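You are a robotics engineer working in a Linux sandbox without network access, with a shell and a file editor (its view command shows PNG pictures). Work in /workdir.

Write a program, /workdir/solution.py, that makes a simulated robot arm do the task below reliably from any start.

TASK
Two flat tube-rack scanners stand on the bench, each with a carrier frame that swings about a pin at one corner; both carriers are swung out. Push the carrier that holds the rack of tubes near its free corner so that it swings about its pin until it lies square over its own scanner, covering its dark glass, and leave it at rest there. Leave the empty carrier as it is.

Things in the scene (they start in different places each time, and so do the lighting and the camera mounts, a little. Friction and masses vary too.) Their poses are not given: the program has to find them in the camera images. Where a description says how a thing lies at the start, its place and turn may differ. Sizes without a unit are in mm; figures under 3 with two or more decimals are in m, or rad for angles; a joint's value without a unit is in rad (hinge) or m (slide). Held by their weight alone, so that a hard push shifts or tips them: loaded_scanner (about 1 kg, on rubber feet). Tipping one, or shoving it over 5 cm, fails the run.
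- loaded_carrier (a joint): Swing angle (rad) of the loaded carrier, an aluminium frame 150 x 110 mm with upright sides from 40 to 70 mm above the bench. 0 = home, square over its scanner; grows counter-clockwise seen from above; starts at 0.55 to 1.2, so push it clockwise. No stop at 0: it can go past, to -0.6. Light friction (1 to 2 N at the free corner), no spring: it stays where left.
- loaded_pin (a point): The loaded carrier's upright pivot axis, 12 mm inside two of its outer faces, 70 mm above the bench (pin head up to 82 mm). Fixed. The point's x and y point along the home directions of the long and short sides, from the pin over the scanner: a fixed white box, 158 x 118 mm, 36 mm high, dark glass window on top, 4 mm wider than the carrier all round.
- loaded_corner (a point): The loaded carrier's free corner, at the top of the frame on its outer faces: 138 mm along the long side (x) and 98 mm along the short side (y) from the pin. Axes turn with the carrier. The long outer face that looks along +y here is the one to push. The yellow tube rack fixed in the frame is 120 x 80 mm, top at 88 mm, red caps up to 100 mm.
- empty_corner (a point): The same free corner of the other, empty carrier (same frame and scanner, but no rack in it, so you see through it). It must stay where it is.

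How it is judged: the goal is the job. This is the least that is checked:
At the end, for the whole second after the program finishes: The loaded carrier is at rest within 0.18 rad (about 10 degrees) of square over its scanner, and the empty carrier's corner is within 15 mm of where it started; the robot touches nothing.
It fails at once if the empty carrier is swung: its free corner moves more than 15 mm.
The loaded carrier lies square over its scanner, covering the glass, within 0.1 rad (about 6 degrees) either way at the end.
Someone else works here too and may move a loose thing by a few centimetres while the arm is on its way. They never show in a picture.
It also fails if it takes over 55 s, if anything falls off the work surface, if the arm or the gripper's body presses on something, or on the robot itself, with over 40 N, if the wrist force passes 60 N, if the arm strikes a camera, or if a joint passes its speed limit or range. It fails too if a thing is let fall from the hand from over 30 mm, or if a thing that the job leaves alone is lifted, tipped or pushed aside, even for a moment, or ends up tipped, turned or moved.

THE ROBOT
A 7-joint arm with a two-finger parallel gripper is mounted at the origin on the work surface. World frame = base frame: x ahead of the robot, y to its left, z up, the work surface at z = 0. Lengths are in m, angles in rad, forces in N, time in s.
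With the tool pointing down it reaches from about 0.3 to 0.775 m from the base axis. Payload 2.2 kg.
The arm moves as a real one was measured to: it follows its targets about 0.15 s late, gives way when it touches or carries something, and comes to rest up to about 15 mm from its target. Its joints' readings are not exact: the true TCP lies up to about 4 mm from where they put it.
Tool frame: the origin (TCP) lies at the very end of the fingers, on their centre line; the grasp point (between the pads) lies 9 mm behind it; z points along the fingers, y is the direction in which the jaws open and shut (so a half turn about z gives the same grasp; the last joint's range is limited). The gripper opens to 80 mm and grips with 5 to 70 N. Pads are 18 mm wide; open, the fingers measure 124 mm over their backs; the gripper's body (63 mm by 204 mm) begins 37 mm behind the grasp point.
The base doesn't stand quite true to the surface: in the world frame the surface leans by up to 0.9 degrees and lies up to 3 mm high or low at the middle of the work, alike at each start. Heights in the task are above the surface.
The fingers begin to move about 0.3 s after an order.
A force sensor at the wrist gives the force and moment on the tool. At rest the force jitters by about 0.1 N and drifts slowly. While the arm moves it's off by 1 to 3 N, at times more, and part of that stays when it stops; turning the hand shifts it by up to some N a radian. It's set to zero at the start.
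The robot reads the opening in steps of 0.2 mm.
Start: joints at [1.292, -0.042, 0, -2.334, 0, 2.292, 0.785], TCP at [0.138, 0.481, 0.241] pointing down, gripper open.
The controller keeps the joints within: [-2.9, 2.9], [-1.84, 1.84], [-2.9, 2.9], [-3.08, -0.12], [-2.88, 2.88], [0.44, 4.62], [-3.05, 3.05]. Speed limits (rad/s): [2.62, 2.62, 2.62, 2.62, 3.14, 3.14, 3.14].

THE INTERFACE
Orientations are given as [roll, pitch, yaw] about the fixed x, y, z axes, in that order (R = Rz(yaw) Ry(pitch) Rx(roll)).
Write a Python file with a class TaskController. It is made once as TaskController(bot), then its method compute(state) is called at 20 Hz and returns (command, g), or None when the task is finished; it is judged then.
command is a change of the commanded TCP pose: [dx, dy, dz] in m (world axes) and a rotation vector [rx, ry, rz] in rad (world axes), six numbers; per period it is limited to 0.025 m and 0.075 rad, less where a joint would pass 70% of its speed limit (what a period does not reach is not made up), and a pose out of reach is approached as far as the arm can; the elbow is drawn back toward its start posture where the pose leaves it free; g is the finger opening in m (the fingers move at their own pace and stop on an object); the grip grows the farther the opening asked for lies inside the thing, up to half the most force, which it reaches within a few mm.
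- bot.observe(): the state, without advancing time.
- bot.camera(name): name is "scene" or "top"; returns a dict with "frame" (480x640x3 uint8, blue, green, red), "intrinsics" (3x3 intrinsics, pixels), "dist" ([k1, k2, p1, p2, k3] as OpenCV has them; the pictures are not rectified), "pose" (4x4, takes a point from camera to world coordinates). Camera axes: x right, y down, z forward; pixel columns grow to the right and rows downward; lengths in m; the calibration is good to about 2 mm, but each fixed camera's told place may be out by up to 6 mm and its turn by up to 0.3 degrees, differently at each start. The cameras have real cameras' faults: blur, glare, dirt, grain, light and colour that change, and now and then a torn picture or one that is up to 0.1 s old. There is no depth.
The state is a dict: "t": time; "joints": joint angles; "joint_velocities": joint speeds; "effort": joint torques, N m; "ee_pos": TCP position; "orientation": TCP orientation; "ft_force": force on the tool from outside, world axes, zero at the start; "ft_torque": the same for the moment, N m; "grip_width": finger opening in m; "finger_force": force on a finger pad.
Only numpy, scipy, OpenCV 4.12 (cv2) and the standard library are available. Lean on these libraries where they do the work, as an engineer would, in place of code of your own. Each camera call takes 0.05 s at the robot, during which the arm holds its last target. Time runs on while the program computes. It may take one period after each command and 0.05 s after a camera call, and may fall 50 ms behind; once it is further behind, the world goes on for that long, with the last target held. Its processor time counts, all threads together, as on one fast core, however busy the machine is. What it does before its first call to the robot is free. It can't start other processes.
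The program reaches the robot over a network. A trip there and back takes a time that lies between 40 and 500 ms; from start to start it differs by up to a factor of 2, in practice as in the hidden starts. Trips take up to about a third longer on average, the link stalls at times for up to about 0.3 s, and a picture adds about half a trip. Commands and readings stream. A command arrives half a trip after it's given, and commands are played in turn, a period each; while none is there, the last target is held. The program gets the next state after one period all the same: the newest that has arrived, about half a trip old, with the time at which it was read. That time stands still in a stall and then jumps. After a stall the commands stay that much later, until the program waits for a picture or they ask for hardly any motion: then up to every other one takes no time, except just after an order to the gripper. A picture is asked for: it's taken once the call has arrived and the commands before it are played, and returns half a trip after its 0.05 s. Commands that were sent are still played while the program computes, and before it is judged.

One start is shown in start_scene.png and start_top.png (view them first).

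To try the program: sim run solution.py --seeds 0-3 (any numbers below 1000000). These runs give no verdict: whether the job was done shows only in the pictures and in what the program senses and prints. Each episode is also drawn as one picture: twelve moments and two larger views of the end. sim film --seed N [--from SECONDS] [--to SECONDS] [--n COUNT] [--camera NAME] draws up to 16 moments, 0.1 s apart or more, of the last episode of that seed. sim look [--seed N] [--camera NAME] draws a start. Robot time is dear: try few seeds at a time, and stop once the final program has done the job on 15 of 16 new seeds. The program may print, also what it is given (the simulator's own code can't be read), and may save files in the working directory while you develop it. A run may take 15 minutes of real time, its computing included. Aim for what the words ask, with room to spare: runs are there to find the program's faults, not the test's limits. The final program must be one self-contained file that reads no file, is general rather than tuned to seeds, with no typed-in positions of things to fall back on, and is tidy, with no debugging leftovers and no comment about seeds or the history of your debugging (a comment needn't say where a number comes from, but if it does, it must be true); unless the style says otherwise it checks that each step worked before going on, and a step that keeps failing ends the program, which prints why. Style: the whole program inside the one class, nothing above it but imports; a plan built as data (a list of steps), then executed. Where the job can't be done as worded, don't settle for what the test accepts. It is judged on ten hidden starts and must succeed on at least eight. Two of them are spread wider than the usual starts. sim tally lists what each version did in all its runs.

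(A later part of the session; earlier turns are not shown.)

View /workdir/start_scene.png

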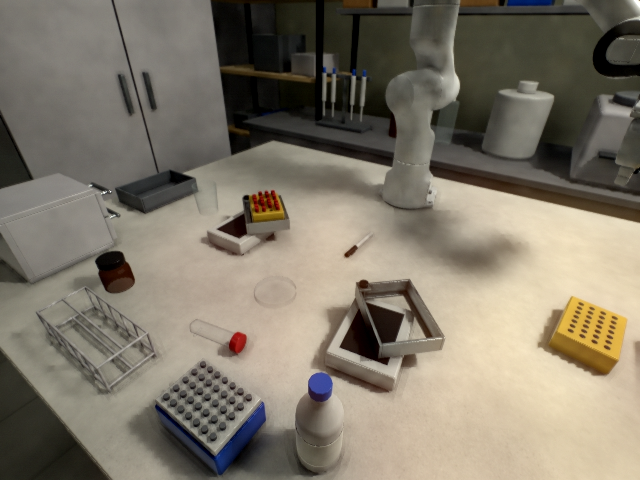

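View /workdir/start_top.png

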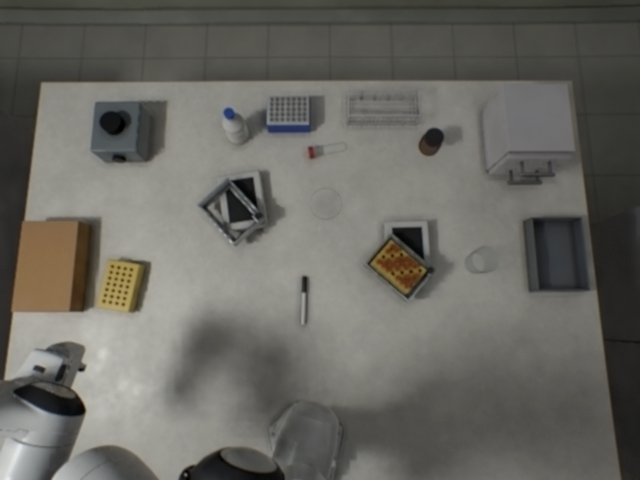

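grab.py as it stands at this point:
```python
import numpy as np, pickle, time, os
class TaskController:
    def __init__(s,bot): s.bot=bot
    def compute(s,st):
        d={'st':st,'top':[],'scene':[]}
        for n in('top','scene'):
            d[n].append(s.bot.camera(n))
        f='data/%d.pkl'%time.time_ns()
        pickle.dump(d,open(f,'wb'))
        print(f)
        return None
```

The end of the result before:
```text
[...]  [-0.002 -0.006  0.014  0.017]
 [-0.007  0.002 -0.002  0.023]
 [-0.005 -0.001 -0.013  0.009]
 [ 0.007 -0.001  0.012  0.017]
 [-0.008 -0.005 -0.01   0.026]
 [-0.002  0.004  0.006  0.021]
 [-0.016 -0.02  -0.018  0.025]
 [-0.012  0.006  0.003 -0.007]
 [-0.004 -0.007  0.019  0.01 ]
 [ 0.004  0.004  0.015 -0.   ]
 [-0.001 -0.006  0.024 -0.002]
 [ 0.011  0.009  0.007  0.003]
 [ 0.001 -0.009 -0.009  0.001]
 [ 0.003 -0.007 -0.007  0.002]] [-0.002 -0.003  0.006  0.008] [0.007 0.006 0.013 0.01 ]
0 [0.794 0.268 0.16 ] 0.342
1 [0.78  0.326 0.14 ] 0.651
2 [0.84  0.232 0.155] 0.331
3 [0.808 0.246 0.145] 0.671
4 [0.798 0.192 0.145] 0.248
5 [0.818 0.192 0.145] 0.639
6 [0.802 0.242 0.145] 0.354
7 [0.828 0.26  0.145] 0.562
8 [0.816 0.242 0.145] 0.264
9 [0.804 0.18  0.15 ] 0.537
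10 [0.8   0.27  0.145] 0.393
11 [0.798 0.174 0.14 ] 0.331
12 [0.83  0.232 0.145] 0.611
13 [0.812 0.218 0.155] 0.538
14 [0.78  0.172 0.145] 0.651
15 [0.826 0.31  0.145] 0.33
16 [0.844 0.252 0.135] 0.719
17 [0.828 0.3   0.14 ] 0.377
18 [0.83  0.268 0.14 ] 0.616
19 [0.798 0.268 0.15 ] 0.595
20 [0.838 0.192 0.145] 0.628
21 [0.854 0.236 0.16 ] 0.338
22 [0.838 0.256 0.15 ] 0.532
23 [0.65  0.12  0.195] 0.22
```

```bash
cd /workdir; cat > solution.py <<'E'
import itertools
from collections import Counter, deque

import cv2
import numpy as np
from scipy.optimize import least_squares
from scipy.spatial.transform import Rotation


class TaskController:
    """Swings the loaded carrier home with one finger of the open hand.

    A drawn model of the scanner is fitted to both cameras. Its pose is (pin x, pin y, home yaw,
    carrier yaw). The finger follows an arc about the pin, and the pose is measured anew after
    every step. The rest of the hand trails behind, away from the tubes and the bench's far side.
    """

    class StepFailed(Exception):
        """A step's check did not pass; the message says why."""

    # Boxes as (x0, x1, y0, y1, z0, z1), from the point of the bench under the pin.
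    SCANNER = (-0.016, 0.142, -0.016, 0.102, 0.003, 0.036)
    GLASS = (0.003, 0.123, 0.003, 0.083, 0.036, 0.036)
    FRAME = (-0.012, 0.138, -0.012, 0.098, 0.040, 0.070)
    OPENING = (-0.008, 0.134, -0.008, 0.094, 0.070, 0.070)
    RACK = (0.003, 0.123, 0.003, 0.083, 0.045, 0.088)
    CAP_PITCH, CAP_RADIUS, CAP_TOP = 0.017, 0.0055, 0.100
    PIN_RADIUS, PIN_TOP = 0.009, 0.082

    # Surface labels of the drawn model; each box has four labels for its sides.
    LID, WINDOW, RIM, GAP, PIN = range(1, 6)
    SCANNER_SIDES, FRAME_SIDES, RACK_SIDES, RACK_TOP, CAPS = 6, 10, 14, 18, 19

    CAMERAS = ("top", "scene")
    DISPARITY_SHARE = (0.3, -0.7)  # how the cameras' disagreement about places is split
    CELL, CELLS = 0.002, 200       # cell size and side length of a flattened close view
    MIN_FIT = 0.35                 # share of the pictures' detail that the model must explain
    MIN_RACK_CELLS = 1200          # visible area needed to measure the carrier's yaw
    MIN_GLASS_CELLS = 700          # visible area needed to measure the home yaw

    # The arm's modified Denavit-Hartenberg rows (a, d, alpha), and the hand as boxes about the TCP.
    LINKS = ((0, 0.333, 0), (0, 0, -np.pi / 2), (0, 0.316, np.pi / 2), (0.0825, 0, np.pi / 2),
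             (-0.0825, 0.384, -np.pi / 2), (0, 0, np.pi / 2), (0.088, 0, np.pi / 2))
    LINK_RADIUS = 0.075
    HAND = ((-0.018, 0.018, 0.032, 0.070, -0.050, 0.006),
            (-0.018, 0.018, -0.070, -0.032, -0.050, 0.006),
            (-0.036, 0.036, -0.110, 0.110, -0.125, -0.040),
            (-0.055, 0.055, -0.055, 0.055, -0.290, -0.110))

    PERIOD = 0.05
    JAWS = 0.08
    FINGER_EDGE = (0.052, -0.009)  # the pushing edge from the TCP: along the jaws, across them
    SKEW = 0.5                     # angle between the line of the jaws and the pushed face
    PUSH_ALONG = 0.118             # contact point along the long side, from the pin
    PUSH_Z, HOVER_Z = 0.054, 0.170
    STANDOFF = 0.030
    TRAVEL_SPEED, NEAR_SPEED, PUSH_SPEED, NUDGE_SPEED, TURN_SPEED = 0.28, 0.08, 0.045, 0.02, 0.9
    TRIM_GAIN, TRIM_LIMIT = 0.05, 0.025
    FORCE_LIMIT = 10.0
    PAUSE_SWING = 0.2              # the push pauses this far from home for a measurement
    AIM, ACCEPT = 0.025, 0.05      # swing at which pushing stops; swing the last check allows
    MOVED = 0.010                  # a larger shift of the target calls for a new approach
    TRIES, DEADLINE = 3, 49.0

    def __init__(self, bot):
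        self.bot = bot
        self.rack_centre = self.outline(self.RACK, 0).mean(axis=0)
        self.pin_head = self.drum((0, 0), self.PIN_RADIUS, self.FRAME[5], self.PIN_TOP)
        holes = self.rack_centre[:2] + self.CAP_PITCH * (np.array(list(np.ndindex(6, 4))) - [2.5, 1.5])
        self.caps = np.array([self.drum(h, self.CAP_RADIUS, self.RACK[5], self.CAP_TOP) for h in holes])

        self.state = bot.observe()
        self.start = np.r_[self.state["ee_pos"], self.state["orientation"][2]]
        self.goal = self.start               # hand poses are (x, y, z, yaw), fingers down
        self.sent = self.start
        self.trail = deque([self.start[:3]], maxlen=14)
        self.trim = np.zeros(3)

        self.pose = None
        self.disparity = np.zeros(2)
        self.side = 1                        # +1 pushes clockwise, -1 takes back an overshoot
        self.wrist = 0.0                     # hand yaw less the direction of the jaws

        # Each step: its name, its action, and the step to go back to if its check fails.
        plan = [
            ("survey", self.survey, "survey"),
            ("approach", self.approach, "survey"),
            ("lower", self.lower, "approach"),
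            ("swing", self.swing_in, "approach"),
            ("square", self.square_up, "verify"),
            ("withdraw", self.withdraw, "withdraw"),
            ("verify", self.verify, "approach"),
        ]
        self.commands = self.execute(plan)

    def compute(self, state):
        self.state = state
        return next(self.commands, None)

    def execute(self, plan):
        names = [name for name, _, _ in plan]
        failures = Counter()
        index = 0
        while index < len(plan):
            name, action, fallback = plan[index]
            try:
                yield from action()
                index += 1
            except self.StepFailed as reason:
                print(f"{self.state['t']:.1f} s: step '{name}' failed: {reason}")
                failures[name] += 1
                yield from self.withdraw()
                if failures[name] >= self.TRIES or self.state["t"] > self.DEADLINE:
                    print(f"Giving up at step '{name}': {reason}")
                    return
                index = names.index(fallback)
        print(f"Done: the carrier lies {self.swing():+.3f} rad from square.")

    # ---------------------------------------------------------------- steps

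    def survey(self):
        """Find the loaded scanner with the arm out of the way."""
        if self.goal is not self.start:
            yield from self.travel(self.start)
        self.look(search=True)

    def approach(self):
        """Hover beside the face to push, following the scanner if it was moved meanwhile."""
        for _ in range(self.TRIES):
            self.side = 1 if self.swing() > 0 else -1
            self.choose_wrist()
            yield from self.travel(self.station(self.pose[3], self.STANDOFF, self.HOVER_Z))
            yield from self.settle(0.005)
            self.look()
            if self.off_station() < self.MOVED:
                return
        raise self.StepFailed("the scanner does not stay in one place")

    def lower(self):
        yield from self.straight(self.station(self.pose[3], self.STANDOFF), self.NEAR_SPEED)
        yield from self.settle(0.004)
        self.look()
        if self.off_station() > 1.5 * self.MOVED:
            raise self.StepFailed("the carrier moved while the hand came down")

    def swing_in(self):
        """Close the gap to the face and push until the carrier is a little short of home."""
        yield from self.straight(self.station(self.pose[3], 0.012), self.PUSH_SPEED)
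        pause = self.side * min(self.PAUSE_SWING, abs(self.swing()))
        yield from self.push_to(self.pose[2] + pause, self.PUSH_SPEED)

    def square_up(self):
        """Push on by the swing that the cameras still see."""
        for _ in range(self.TRIES):
            if self.side * self.swing() < self.AIM:
                return
            yield from self.push_to(self.finger_yaw() - self.swing(), self.NUDGE_SPEED)
        if self.side * self.swing() > self.ACCEPT:
            raise self.StepFailed(f"the carrier stays {self.swing():+.3f} rad from square")

    def withdraw(self):
        """Back away from the face, then lift the hand."""
        if self.goal[2] > self.HOVER_Z - 0.01:
            return
        if self.goal[2] < self.PUSH_Z + 0.001:
            yaw = self.goal[3] - self.wrist + self.side * self.SKEW
            away = self.station(yaw, 0.02) - self.station(yaw)
            yield from self.straight(self.goal + away, self.PUSH_SPEED, guarded=False)
        lifted = np.r_[self.goal[:2], self.HOVER_Z + 0.03, self.goal[3]]
        yield from self.straight(lifted, 1.5 * self.NEAR_SPEED, guarded=False)
        yield from self.settle(0.015)

    def verify(self):
        """Check the result, from the start pose if the arm hides too much."""
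        try:
            self.look()
        except self.StepFailed:
            yield from self.travel(self.start)
            self.look()
        if abs(self.swing()) > self.ACCEPT:
            raise self.StepFailed(f"the carrier lies {self.swing():+.3f} rad from square")

    # ---------------------------------------------------------------- pushing geometry

    def swing(self):
        return self.pose[3] - self.pose[2]

    def hand_offset(self, gap):
        """The TCP in the carrier's frame when the finger is a gap away from the pushed face."""
        face = self.FRAME[3] if self.side > 0 else self.FRAME[2]
        edge = np.array([self.FINGER_EDGE[0], self.side * self.FINGER_EDGE[1], 0])
        return self.place(-edge, (self.PUSH_ALONG, face + self.side * gap), -self.side * self.SKEW)

    def station(self, yaw, gap=0.0, z=PUSH_Z):
        """The hand's pose for pushing a carrier that lies at this yaw."""
        tcp = self.place(self.hand_offset(gap), self.pose[:2], yaw)
        return np.r_[tcp[:2], z, yaw - self.side * self.SKEW + self.wrist]

    def off_station(self):
        return np.linalg.norm((self.station(self.pose[3], self.STANDOFF) - self.goal)[:2])

    def finger_yaw(self):
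        """The carrier yaw at which the face would touch the finger where it is now."""
        edge = [self.FINGER_EDGE[0], self.side * self.FINGER_EDGE[1], 0]
        x, y, _ = self.place(edge, self.state["ee_pos"][:2] - self.pose[:2], self.goal[3] - self.wrist)
        face = self.FRAME[3] if self.side > 0 else self.FRAME[2]
        yaw = np.arctan2(y, x) - np.arcsin(np.clip(face / np.hypot(x, y), -1, 1))
        return self.pose[2] + self.wrap(yaw - self.pose[2])

    def choose_wrist(self):
        """Of the hand's equivalent half turns, take the one that keeps the last joint mid-range."""
        self.wrist = np.pi / 2
        x, y, _, yaw = self.station(self.pose[2:].mean())
        last_joint = np.arctan2(y, x) - yaw + np.pi / 4
        self.wrist += np.pi * round(last_joint / np.pi)

    def push_to(self, yaw, speed):
        """Follow the arc about the pin to a carrier yaw, and check that the carrier came along."""
        begin = self.finger_yaw()
        slack = self.goal - self.station(begin)
        yield from self.follow(lambda s: self.station(begin + s * (yaw - begin)) + (1 - s) * slack, speed)
        yield from self.settle(0.003)
        self.look()
        if abs(self.pose[3] - self.finger_yaw()) > 0.25:
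            raise self.StepFailed("the carrier did not follow the finger")

    # ---------------------------------------------------------------- motion

    def command(self, goal):
        """One period's command, trimmed by how far the arm strays from the path just asked for."""
        self.goal = goal
        self.trail.append(goal[:3])
        errors = np.array(self.trail) - self.state["ee_pos"]
        error = errors[np.linalg.norm(errors, axis=1).argmin()]
        self.trim = np.clip(self.trim + self.TRIM_GAIN * error.clip(-0.01, 0.01),
                            -self.TRIM_LIMIT, self.TRIM_LIMIT)
        change = goal + np.r_[self.trim, 0] - self.sent
        self.sent = self.sent + change
        return np.r_[change[:3], 0, 0, change[3]], self.JAWS

    def follow(self, path, speed, guarded=True):
        """Run smoothly along path(0..1) at a mean speed, watching the force and the clock."""
        strides = np.diff([path(s) for s in np.linspace(0, 1, 11)], axis=0)
        duration = max(np.linalg.norm(strides[:, :3], axis=1).sum() / speed,
                       np.abs(strides[:, 3]).sum() / self.TURN_SPEED, 0.6)
        rest_force = np.array(self.state["ft_force"])
        for phase in np.linspace(0, np.pi, int(duration / self.PERIOD) + 1)[1:]:
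            force = np.linalg.norm(self.state["ft_force"] - rest_force)
            if guarded and force > self.FORCE_LIMIT:
                raise self.StepFailed(f"the hand met a force of {force:.0f} N")
            if guarded and self.state["t"] > self.DEADLINE:
                raise self.StepFailed("time is up")
            yield self.command(path((1 - np.cos(phase)) / 2))

    def straight(self, end, speed, guarded=True):
        begin = self.goal
        yield from self.follow(lambda s: begin + s * (end - begin), speed, guarded)

    def travel(self, end):
        """Move above everything on the bench, curving round the robot's base."""
        first, last = (np.r_[np.hypot(*p[:2]), np.arctan2(p[1], p[0]), p[2:]] for p in (self.goal, end))

        def path(s):
            radius, bearing, z, yaw = first + s * (last - first)
            return np.array([radius * np.cos(bearing), radius * np.sin(bearing), z, yaw])

        yield from self.follow(path, self.TRAVEL_SPEED)

    def settle(self, tolerance):
        """Hold the goal until the arm has come to rest near it."""
        recent = deque(maxlen=4)
        for _ in range(40):
            yield self.command(self.goal)
            recent.append(np.array(self.state["ee_pos"]))
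            error = np.linalg.norm(recent[-1] - self.goal[:3])
            if len(recent) == 4 and error < tolerance and np.linalg.norm(recent[-1] - recent[0]) < tolerance / 3:
                return
        if error > tolerance + 0.008:
            raise self.StepFailed(f"the hand stopped {1000 * error:.0f} mm from its goal")

    # ---------------------------------------------------------------- measuring

    def look(self, search=False):
        """Update the pose from fresh pictures, taking new ones if the model does not fit them."""
        for tries_left in reversed(range(self.TRIES)):
            shots = [dict(self.bot.camera(name)) for name in self.CAMERAS]
            self.state = self.bot.observe()
            for shot in shots:
                shot["clear"] = self.clear_of_arm(shot)
            try:
                self.pose, self.disparity = self.locate(shots) if search else self.track(shots)
                return
            except self.StepFailed:
                if not tries_left or self.state["t"] > self.DEADLINE:
                    raise

    def locate(self, shots):
        """Find the scanner anywhere on the bench; the glass and the pin tell its ends apart."""
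        centre = self.find_rack(shots)
        views = [self.close_view(shot, centre) for shot in shots]
        centre, yaw = self.match_rack(views, centre, np.arange(0, np.pi, 0.07))
        guesses = [self.pose_about(centre, end - swing, end)
                   for end in (yaw, yaw - np.pi) for swing in np.arange(-0.6, 1.6, 0.07)]
        guess = max(guesses, key=lambda pose: self.glass_evidence(views, pose))
        return self.fit(views, guess, np.zeros(2), disparity_weight=50)

    def track(self, shots):
        """Find the scanner near its last pose; the home yaw is kept while the glass is hidden."""
        home, yaw = self.pose[2:]
        if self.goal[2] < self.FRAME[5]:
            yaw = self.side * min(self.side * yaw, self.side * self.finger_yaw())
        centre = self.place(self.rack_centre, self.pose[:2], yaw)[:2]
        views = [self.close_view(shot, centre) for shot in shots]
        centre, yaw = self.match_rack(views, centre, yaw + np.linspace(-0.7, 0.7, 21))
        guess = self.pose_about(centre, home, yaw)
        if abs(yaw - home) > 0.35 and self.glass_cells(views, guess) > self.MIN_GLASS_CELLS:
            guesses = [self.pose_about(centre, home + turn, yaw) for turn in np.linspace(-0.42, 0.42, 13)]
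            guess = max(guesses, key=lambda pose: self.glass_evidence(views, pose))
        pose, _ = self.fit(views, guess, self.disparity, disparity_weight=1000)
        shifted = np.linalg.norm(pose[:2] - self.pose[:2]) > self.MOVED
        if not shifted and self.glass_cells(views, pose) < self.MIN_GLASS_CELLS:
            pose[2] = home
        return pose, self.disparity

    def find_rack(self, shots):
        """Rough place of the rack: yellow in both cameras at the rack's height, with red caps."""
        cell, origin, size = 0.005, np.array([0.15, -0.7]), (140, 280)
        top, scene = (self.flatten(shot, origin, cell, size) for shot in shots)
        warm = top["warm"] * scene["warm"] * top["seen"] * scene["seen"]
        capped = warm * np.maximum(top["red"], scene["red"])
        _, best, _, spot = cv2.minMaxLoc(cv2.blur(warm, (17, 17)) * cv2.blur(capped, (17, 17)))
        if best < 0.05:
            raise self.StepFailed("no rack of red-capped tubes in sight")
        return origin + cell * np.array(spot)

    def match_rack(self, views, centre, yaws):
        """The centre and yaw at which the rack's silhouette best covers the yellow and the red."""
        cell, margin = 2 * self.CELL, 20
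        evidence = [cv2.pyrDown((view["warm"] - 0.4) * view["seen"]) for view in views]
        matches = []
        for yaw in yaws:
            score = 0
            for view, picture in zip(views, evidence):
                labels = self.draw(view, self.pose_about(centre, yaw, yaw), cell)
                shape = (labels[margin:-margin, margin:-margin] >= self.RACK_SIDES).astype(np.float32)
                score = score + cv2.matchTemplate(picture, shape, cv2.TM_CCORR)
            _, best, _, spot = cv2.minMaxLoc(score)
            matches.append((best, centre + cell * (np.array(spot) - margin), yaw))
        return max(matches, key=lambda match: match[0])[1:]

    def glass_evidence(self, views, pose):
        """High where the glass and the pin head fall on dark cells and the white lid does not."""
        total = 0
        for view in views:
            labels = self.draw(view, pose, self.CELL)[view["seen"]]
            dark = np.clip(0.55 - view["image"][..., 1][view["seen"]], -0.3, 0.3)
            total += dark[(labels == self.WINDOW) | (labels == self.PIN)].sum()
            total -= dark[labels == self.LID].clip(0).sum()
        return total

    def glass_cells(self, views, pose):
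        return sum(np.sum((self.draw(v, pose, self.CELL) == self.WINDOW) & v["seen"]) for v in views)

    def fit(self, views, guess, disparity, disparity_weight):
        """Refine the pose and the cameras' disparity until the drawn model matches both views."""
        steps = np.array([0.001, 0.001, 0.012, 0.012, 0.001, 0.001])

        def per_view(x):
            return [(view, x[:4] + share * np.r_[x[4:], 0, 0])
                    for view, share in zip(views, self.DISPARITY_SHARE)]

        def residual(x, blur):
            misfits = [self.misfit(view, pose, blur) for view, pose in per_view(x)]
            return np.concatenate(misfits + [disparity_weight * (x[4:] - disparity)])

        def slopes(x, blur):
            return np.column_stack([(residual(x + d, blur) - residual(x - d, blur)) / (2 * d.sum())
                                    for d in np.diag(steps)])

        x = np.r_[guess, disparity]
        for blur in (2.0, 0.8):
            rack_cells = sum(self.select_cells(view, pose) for view, pose in per_view(x))
            if rack_cells < self.MIN_RACK_CELLS:
                raise self.StepFailed("too little of the rack is in sight")
            x = least_squares(residual, x, slopes, x_scale=steps, loss="soft_l1", f_scale=0.05,
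                              max_nfev=8, ftol=2e-3, args=(blur,)).x
        contrast = sum(np.sum(self.detail(v, v["tone"] - v["samples"].mean(axis=0), blur) ** 2)
                       for v in views if len(v["samples"]))
        quality = 1 - np.sum(residual(x, blur)[:-2] ** 2) / contrast
        if quality < self.MIN_FIT:
            raise self.StepFailed(f"the scanner's model explains only {quality:.0%} of the pictures")
        return x[:4], x[4:]

    def select_cells(self, view, pose):
        """Mark the visible cells on and round the model for fitting; count those showing the rack."""
        labels = self.draw(view, pose, self.CELL)
        view["used"] = (cv2.dilate(labels, np.ones((15, 15), np.uint8)) > 0) & view["seen"]
        view["samples"] = view["tone"][view["used"]]
        view["mask"] = cv2.merge([view["used"].astype(np.float32)] * 3)
        view["index"] = np.flatnonzero(view["used"])[::2]
        return view["warm"][(labels >= self.RACK_SIDES) & view["seen"]].sum()

    def misfit(self, view, pose, blur):
        """The drawn model less the picture, each surface painted in its mean colour in the picture."""
        labels = self.draw(view, pose, self.CELL / 2)
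        used = labels[::2, ::2][view["used"]]
        counts = np.bincount(used, minlength=256).clip(1)
        palette = np.dstack([np.bincount(used, channel, 256) / counts for channel in view["samples"].T])
        drawn = cv2.pyrDown(cv2.LUT(cv2.merge([labels] * 3), palette.astype(np.float32)))
        return self.detail(view, cv2.GaussianBlur(drawn, (0, 0), 1.0) - view["tone"], blur)

    @staticmethod
    def detail(view, image, blur):
        """Band-pass the selected cells, so that edges count for more than shading and grain."""
        image = cv2.GaussianBlur(image * view["mask"], (0, 0), blur)
        return (image - 0.8 * cv2.blur(image, (13, 13))).reshape(-1, 3)[view["index"]].ravel()

    # ---------------------------------------------------------------- pictures

    def clear_of_arm(self, shot):
        """Mask of the pixels that the robot does not cover."""
        frame, joints = np.eye(4), []
        for (a, d, alpha), angle in zip(self.LINKS, self.state["joints"]):
            link = np.eye(4)
            link[:3, :3] = Rotation.from_euler("XZ", [alpha, angle]).as_matrix()
            link[:3, 3] = a, -d * np.sin(alpha), d * np.cos(alpha)
            frame = frame @ link
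            joints.append(frame[:3, 3])
        ball = np.array([p for p in itertools.product((-1, 0, 1), repeat=3) if any(p)])
        ball = self.LINK_RADIUS * ball / np.linalg.norm(ball, axis=1, keepdims=True)
        parts = [np.vstack([a + ball, b + ball]) for a, b in zip(joints, joints[1:])]
        tool = Rotation.from_euler("xyz", self.state["orientation"])
        parts += [tool.apply(list(itertools.product(box[:2], box[2:4], box[4:]))) + self.state["ee_pos"]
                  for box in self.HAND]

        clear = np.ones(shot["frame"].shape[:2], np.uint8)
        for points in parts:
            local = (points - shot["pose"][:3, 3]) @ shot["pose"][:3, :3]
            pixels = (local / local[:, 2:].clip(0.05)) @ shot["intrinsics"][:2].T
            cv2.fillConvexPoly(clear, cv2.convexHull(np.rint(pixels).astype(np.int32)), 0)
        return clear

    def flatten(self, shot, origin, cell, size):
        """A white-balanced view on the plane of the rack's top: columns along x, rows along y."""
        eye = shot["pose"][:3, 3]
        grid = np.column_stack([[cell, 0, 0], [0, cell, 0], np.r_[origin, self.RACK[5]] - eye])
        maps = cv2.initUndistortRectifyMap(shot["intrinsics"], np.asarray(shot["dist"]),
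                                           np.linalg.solve(grid, shot["pose"][:3, :3]), np.eye(3),
                                           size, cv2.CV_32FC1)
        image = cv2.remap(shot["frame"].astype(np.float32), *maps, cv2.INTER_LINEAR,
                          borderMode=cv2.BORDER_REPLICATE)
        seen = cv2.remap(shot["clear"], *maps, cv2.INTER_NEAREST) > 0

        sample = (image[seen] if seen.any() else image[0])[::7]
        unclipped = sample[sample.max(axis=1) < 250]
        white = np.median(unclipped if len(unclipped) > 0.6 * len(sample) else sample, axis=0).clip(5)
        image /= white / white[1] * np.percentile(sample[:, 1], 60).clip(5)

        blue, green, red = cv2.split(image)
        warm = np.clip(((red - blue) / (red + blue + 0.15) - 0.06) / 0.12, 0, 1) * (red > 0.2)
        redness = np.clip(((red - green) / (red + green + 0.15) - 0.15) / 0.2, 0, 1)
        return dict(image=image, tone=np.sqrt(image.clip(0, 1.6)), warm=warm, red=redness,
                    seen=seen, eye=eye, origin=origin)

    def close_view(self, shot, centre):
        """A flattened view of the scanner under a rack at this centre."""
        eye = shot["pose"][:3, 3]
        middle = self.onto_plane(eye, np.r_[centre, self.FRAME[4]])
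        return self.flatten(shot, middle - self.CELL * self.CELLS / 2, self.CELL, (self.CELLS, self.CELLS))

    def onto_plane(self, eye, points):
        rays = points - eye
        return eye[:2] + rays[..., :2] * (self.RACK[5] - eye[2]) / rays[..., 2:]

    # ---------------------------------------------------------------- the model

    def draw(self, view, pose, cell):
        """The scanner's surface labels as a close view would show them, painted back to front."""
        size = round(self.CELLS * self.CELL / cell)
        labels = np.zeros((size, size), np.uint8)
        home, yaw = pose[2:]

        def spots(points, turn):
            flat = self.onto_plane(view["eye"], self.place(points, pose[:2], turn))
            return np.rint((flat - view["origin"]) / cell * 16).astype(np.int32)

        def fill(polygon, label):
            cv2.fillConvexPoly(labels, np.asarray(polygon), label, shift=4)

        def box(extent, turn, top_label, side_label):
            low, high = (spots(self.outline(extent, z), turn) for z in extent[4:])
            sides = [np.array([low[i - 1], low[i], high[i], high[i - 1]]) for i in range(4)]
            facing = [(i, side) for i, side in enumerate(sides) if cv2.contourArea(side, True) > 0]
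            for i, side in facing:
                fill(side, side_label + i)
            fill(high, top_label)
            return facing

        box(self.SCANNER, home, self.LID, self.SCANNER_SIDES)
        fill(spots(self.outline(self.GLASS, self.GLASS[5]), home), self.WINDOW)
        near_walls = box(self.FRAME, yaw, self.RIM, self.FRAME_SIDES)
        opening = spots(self.outline(self.OPENING, self.OPENING[5]), yaw)
        fill(opening, self.GAP)
        box(self.RACK, yaw, self.RACK_TOP, self.RACK_SIDES)
        for i, side in near_walls:
            fill(side, self.FRAME_SIDES + i)
            fill([side[3], side[2], opening[i], opening[i - 1]], self.RIM)
        fill(cv2.convexHull(spots(self.pin_head, yaw)), self.PIN)
        box((*self.RACK[:4], self.FRAME[5], self.RACK[5]), yaw, self.RACK_TOP, self.RACK_SIDES)
        for cap in spots(self.caps, yaw):
            fill(cv2.convexHull(cap), self.CAPS)
        return labels

    def pose_about(self, centre, home, yaw):
        """The pose that puts the middle of the rack at this centre."""
        return np.r_[self.place(-self.rack_centre, centre, yaw)[:2], home, yaw]

    @staticmethod
    def place(points, origin, yaw):
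        """Turn points about the vertical and shift them to a place on the bench."""
        c, s = np.cos(yaw), np.sin(yaw)
        return np.asarray(points) @ np.array([[c, s, 0], [-s, c, 0], [0, 0, 1]]) + [*origin, 0]

    @staticmethod
    def outline(box, z):
        x0, x1, y0, y1 = box[:4]
        return np.array([[x0, y0, z], [x1, y0, z], [x1, y1, z], [x0, y1, z]])

    @staticmethod
    def drum(centre, radius, bottom, top):
        return np.array([[centre[0] + radius * np.cos(a), centre[1] + radius * np.sin(a), z]
                         for a in np.arange(8) * np.pi / 4 for z in (bottom, top)])

    @staticmethod
    def wrap(angle):
        return (angle + np.pi) % (2 * np.pi) - np.pi
E
cat > tail.txt <<'E'


import pickle, time
_Base = TaskController
class TaskController(_Base):
    def __init__(s, bot):
        s.log=[]; s.looks=[]; super().__init__(bot); np.set_printoptions(precision=3,suppress=True,linewidth=200)
    def rec(s, f, shots):
        e=dict(shots=shots,state=s.state,pose=s.pose,disp=s.disparity,goal=s.goal,side=s.side,wrist=s.wrist,out=None); s.looks.append(e)
        try: r=f(shots)
        except s.StepFailed as x: print('  look failed',x); raise
        e['out']=r
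        print('%.1f'%s.state['t'],r[0],'sw %.3f q %.2f glass %d rack %d rawhome %.3f'%(r[0][3]-r[0][2],*s.q), 'fy %.3f'%(s.finger_yaw()-r[0][3]) if s.pose is not None else '', 'trim',s.trim,'err',s.state['ee_pos']-s.goal[:3])
        return r
    def locate(s,shots): return s.rec(super().locate,shots)
    def track(s,shots): return s.rec(super().track,shots)
    def compute(s,st):
        r=super().compute(st)
        s.log.append(np.r_[st['t'],st['ee_pos'],st['orientation'],s.goal,s.trim,st['ft_force'],st['joints']])
        if r is None:
            f='data/%d.pkl'%time.time_ns(); pickle.dump((np.array(s.log),s.looks),open(f,'wb')); print(f)
        return r
E
cat > dev.sh <<'E'
sed 's/^        if quality < self.MIN_FIT:/        self.q=(quality,self.glass_cells(views,x[:4]),rack_cells,x[2])\n&/' solution.py | sed "${2:-}" > dev.py; cat tail.txt >> dev.py
sim run dev.py --seeds $1 | awk '{print} /^seed/{s=$2;sub(":","",s)} /data\//{system("mv "$1" data/r"s".pkl")}'
E
time bash dev.sh 0-3
```

```text
seed 0: ran (52.68 s, 6.68 s of it while the program computed)
  peaks (forces smoothed over 0.04 s; joint_speed as a share of its limit): {'wrist_N': 6.74, 'joint_speed': 0.53}
  printed:
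    0.6 [ 0.484  0.115 -0.327  0.853] sw 1.180 q 0.53 glass 3244 rack 5640 rawhome -0.327  trim [0. 0. 0.] err [0. 0. 0.]
    3.5 [ 0.484  0.115 -0.324  0.856] sw 1.180 q 0.56 glass 3246 rack 5507 rawhome -0.324 fy 0.246 trim [-0.001  0.003 -0.001] err [-0.002  0.002 -0.001]
    6.7 [ 0.484  0.115 -0.327  0.856] sw 1.183 q 0.58 glass 3243 rack 4574 rawhome -0.327 fy 0.231 trim [ 0.004  0.003 -0.001] err [0.    0.001 0.   ]
      look failed too little of the rack is in sight
    14.8 [0.481 0.105 0.15  0.115] sw -0.034 q 0.39 glass 0 rack 1406 rawhome 0.150 fy -0.230 trim [-0.009 -0.004 -0.003] err [ 0.004  0.001 -0.001]
      look failed the scanner's model explains only 35% of the pictures
      look failed the scanner's model explains only 35% of the pictures
      look failed the scanner's model explains only 34% of the pictures
    23.4 [0.481 0.103 0.15  0.037] sw -0.113 q 0.37 glass 0 rack 5408 rawhome -0.072 fy 2.027 trim [-0.003 -0.012  0.004] err [-0.    -0.008  0.003]
    23.4 s: step 'verify' failed: the carrier lies -0.113 rad from square
      look failed the scanner's model explains only 31% of the pictures
      look failed the scanner's model explains only 32% of the pictures
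      look failed the scanner's model explains only 32% of the pictures
    29.7 s: step 'approach' failed: the scanner's model explains only 32% of the pictures
    33.3 [ 0.478  0.103 -0.162  0.038] sw 0.200 q 0.39 glass 60 rack 5261 rawhome -0.162 fy 2.228 trim [-0.008 -0.006  0.006] err [-0.004  0.001  0.003]
    37.3 [ 0.479  0.103 -0.162  0.038] sw 0.200 q 0.44 glass 57 rack 4471 rawhome -0.159 fy 0.254 trim [ 0.002  0.006 -0.001] err [-0.     0.004 -0.001]
    40.1 [ 0.479  0.103 -0.162  0.045] sw 0.207 q 0.46 glass 88 rack 3711 rawhome -0.175 fy 0.226 trim [ 0.004  0.003 -0.001] err [0.    0.001 0.   ]
    43.8 [ 0.48   0.104 -0.162  0.049] sw 0.212 q 0.38 glass 29 rack 2229 rawhome -0.121 fy -0.002 trim [-0.003 -0.001  0.004] err [ 0.     0.001 -0.   ]
      look failed too little of the rack is in sight
      look failed too little of the rack is in sight
      look failed too little of the rack is in sight
    48.9 s: step 'square' failed: too little of the rack is in sight
    Giving up at step 'square': too little of the rack is in sight
    data/1799215245850919589.pkl
seed 1: ran (49.19 s, 4.02 s of it while the program computed)
  peaks (forces smoothed over 0.04 s; joint_speed as a share of its limit): {'wrist_N': 8.69, 'joint_speed': 0.41}
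  printed:
    0.5 [ 0.584 -0.295  0.301  0.861] sw 0.560 q 0.63 glass 864 rack 5721 rawhome 0.301  trim [0. 0. 0.] err [ 0. -0.  0.]
    5.7 [ 0.585 -0.295  0.301  0.868] sw 0.567 q 0.62 glass 507 rack 3138 rawhome 0.308 fy 0.223 trim [ 0.006  0.    -0.001] err [ 0.001  0.003 -0.001]
    8.5 [ 0.585 -0.295  0.301  0.866] sw 0.565 q 0.64 glass 851 rack 3375 rawhome 0.301 fy 0.227 trim [ 0.005 -0.001 -0.001] err [ 0.001  0.    -0.001]
      look failed too little of the rack is in sight
      look failed too little of the rack is in sight
      look failed too little of the rack is in sight
    14.6 s: step 'swing' failed: too little of the rack is in sight
    19.8 [ 0.584 -0.298  0.301  0.661] sw 0.360 q 0.47 glass 107 rack 3367 rawhome 0.298 fy 0.454 trim [ 0.002 -0.002  0.001] err [-0.003  0.001  0.002]
    21.9 [ 0.584 -0.298  0.301  0.657] sw 0.356 q 0.47 glass 106 rack 3788 rawhome 0.293 fy 0.216 trim [ 0.003 -0.002 -0.001] err [ 0.002 -0.001 -0.002]
    24.9 [ 0.585 -0.299  0.301  0.682] sw 0.381 q 0.51 glass 214 rack 3157 rawhome 0.309 fy 0.200 trim [ 0.005  0.    -0.001] err [ 0. -0. -0.]
      look failed too little of the rack is in sight
      look failed too little of the rack is in sight
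      look failed too little of the rack is in sight
    30.3 s: step 'swing' failed: too little of the rack is in sight
    35.2 [ 0.589 -0.294  0.301  0.594] sw 0.293 q 0.48 glass 49 rack 3734 rawhome 0.293 fy 0.340 trim [-0.001 -0.002  0.003] err [-0.003  0.001  0.001]
    37.2 [ 0.587 -0.296  0.301  0.583] sw 0.281 q 0.47 glass 38 rack 4066 rawhome 0.301 fy 0.244 trim [ 0.001 -0.002  0.   ] err [-0.002 -0.002  0.001]
    40.1 [ 0.585 -0.3    0.301  0.608] sw 0.306 q 0.51 glass 83 rack 3006 rawhome 0.310 fy 0.193 trim [ 0.006 -0.    -0.   ] err [ 0.002 -0.001  0.   ]
      look failed too little of the rack is in sight
      look failed too little of the rack is in sight
      look failed too little of the rack is in sight
    45.6 s: step 'swing' failed: too little of the rack is in sight
    Giving up at step 'swing': too little of the rack is in sight
    data/1799215242213033696.pkl
seed 2: ran (52.68 s, 4.77 s of it while the program computed)
  peaks (forces smoothed over 0.04 s; joint_speed as a share of its limit): {'wrist_N': 7.25, 'joint_speed': 0.43}
  printed:
    0.6 [ 0.557  0.059 -0.257  0.726] sw 0.983 q 0.63 glass 2695 rack 5651 rawhome -0.257  trim [0. 0. 0.] err [ 0. -0. -0.]
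    4.9 [ 0.557  0.059 -0.261  0.728] sw 0.989 q 0.63 glass 2699 rack 5609 rawhome -0.261 fy 0.246 trim [ 0.004  0.003 -0.001] err [-0.001  0.003  0.   ]
    7.9 [ 0.557  0.059 -0.26   0.731] sw 0.991 q 0.64 glass 2722 rack 5309 rawhome -0.260 fy 0.224 trim [ 0.005  0.001 -0.   ] err [0.001 0.001 0.001]
      look failed too little of the rack is in sight
      look failed too little of the rack is in sight
      look failed too little of the rack is in sight
    15.8 s: step 'swing' failed: too little of the rack is in sight
    21.7 [ 0.557  0.059 -0.256  0.562] sw 0.818 q 0.64 glass 2230 rack 5484 rawhome -0.256 fy 0.406 trim [ 0.002 -0.001  0.   ] err [-0.003 -0.003  0.001]
    23.9 [ 0.557  0.059 -0.263  0.557] sw 0.820 q 0.65 glass 2196 rack 5496 rawhome -0.263 fy 0.223 trim [ 0.003  0.002 -0.001] err [ 0.003  0.    -0.002]
    27.0 [ 0.557  0.059 -0.259  0.564] sw 0.823 q 0.67 glass 2232 rack 4997 rawhome -0.259 fy 0.221 trim [0.004 0.003 0.   ] err [0.    0.    0.001]
    33.1 [ 0.557  0.052 -0.259  0.094] sw 0.353 q 0.58 glass 369 rack 1481 rawhome -0.276 fy -0.138 trim [-0.006 -0.006 -0.002] err [ 0.004  0.002 -0.   ]
      look failed too little of the rack is in sight
      look failed too little of the rack is in sight
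      look failed too little of the rack is in sight
    39.3 s: step 'square' failed: too little of the rack is in sight
    42.1 [ 0.547  0.039 -0.325 -0.123] sw 0.203 q 0.57 glass 61 rack 2891 rawhome -0.325 fy -0.058 trim [-0.006 -0.003 -0.001] err [ 0.001  0.001 -0.004]
    42.1 s: step 'verify' failed: the carrier lies +0.203 rad from square
    44.8 [ 0.548  0.039 -0.325 -0.12 ] sw 0.206 q 0.52 glass 92 rack 3528 rawhome -0.345 fy 0.227 trim [-0.005 -0.003  0.003] err [-0.005 -0.    -0.001]
    48.1 [ 0.547  0.04  -0.325 -0.129] sw 0.197 q 0.55 glass 118 rack 2637 rawhome -0.375 fy 0.236 trim [ 0.005 -0.     0.002] err [ 0.    -0.     0.003]
    49.0 s: step 'swing' failed: time is up
    Giving up at step 'swing': time is up
    data/1799215242956127242.pkl
seed 3: ran (49.83 s, 3.83 s of it while the program computed)
  peaks (forces smoothed over 0.04 s; joint_speed as a share of its limit): {'wrist_N': 6.77, 'joint_speed': 0.34}
  printed:
    0.6 [ 0.455 -0.321 -0.153  0.461] sw 0.614 q 0.62 glass 886 rack 6369 rawhome -0.153  trim [0. 0. 0.] err [0. 0. 0.]
    5.0 [ 0.454 -0.321 -0.158  0.453] sw 0.611 q 0.66 glass 821 rack 4249 rawhome -0.158 fy 0.245 trim [ 0.002  0.001 -0.002] err [-0.001  0.001 -0.001]
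    8.2 [ 0.455 -0.322 -0.151  0.475] sw 0.626 q 0.72 glass 918 rack 2597 rawhome -0.151 fy 0.200 trim [ 0.005 -0.001 -0.002] err [ 0.002  0.    -0.002]
      look failed too little of the rack is in sight
      look failed too little of the rack is in sight
      look failed too little of the rack is in sight
    15.0 s: step 'swing' failed: too little of the rack is in sight
    20.4 [ 0.458 -0.323 -0.151  0.076] sw 0.227 q 0.51 glass 46 rack 4663 rawhome -0.193 fy 0.641 trim [ 0.002 -0.002  0.   ] err [-0.002  0.001  0.001]
    23.9 [ 0.456 -0.324 -0.151  0.087] sw 0.238 q 0.53 glass 42 rack 4307 rawhome -0.176 fy 0.202 trim [-0.003  0.002  0.004] err [ 0.004 -0.001 -0.001]
    27.7 [ 0.453 -0.323 -0.151  0.096] sw 0.247 q 0.57 glass 52 rack 2033 rawhome -0.177 fy 0.225 trim [ 0.005 -0.001  0.   ] err [0.    0.001 0.002]
      look failed too little of the rack is in sight
      look failed too little of the rack is in sight
      look failed too little of the rack is in sight
    31.9 s: step 'swing' failed: too little of the rack is in sight
    36.7 [ 0.459 -0.323 -0.151  0.07 ] sw 0.221 q 0.52 glass 30 rack 4505 rawhome -0.180 fy 0.263 trim [ 0.003 -0.    -0.001] err [-0.002  0.001 -0.   ]
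    38.9 [ 0.456 -0.324 -0.151  0.083] sw 0.234 q 0.55 glass 34 rack 4244 rawhome -0.169 fy 0.211 trim [ 0.004 -0.001 -0.001] err [ 0.    -0.001 -0.001]
    41.9 [ 0.452 -0.322 -0.151  0.08 ] sw 0.231 q 0.56 glass 45 rack 2008 rawhome -0.185 fy 0.235 trim [ 0.004 -0.001 -0.001] err [ 0.     0.001 -0.002]
      look failed too little of the rack is in sight
      look failed too little of the rack is in sight
      look failed too little of the rack is in sight
    46.2 s: step 'swing' failed: too little of the rack is in sight
    Giving up at step 'swing': too little of the rack is in sight
    data/1799215241240400954.pkl
seed 0 drawn, picture: /workdir/pics/film_28_0.png
seed 1 drawn, picture: /workdir/pics/film_28_1.png
seed 2 drawn, picture: /workdir/pics/film_28_2.png
seed 3 drawn, picture: /workdir/pics/film_28_3.png
4 run

real	0m39.673s
user	0m0.030s
sys	0m0.013s
```

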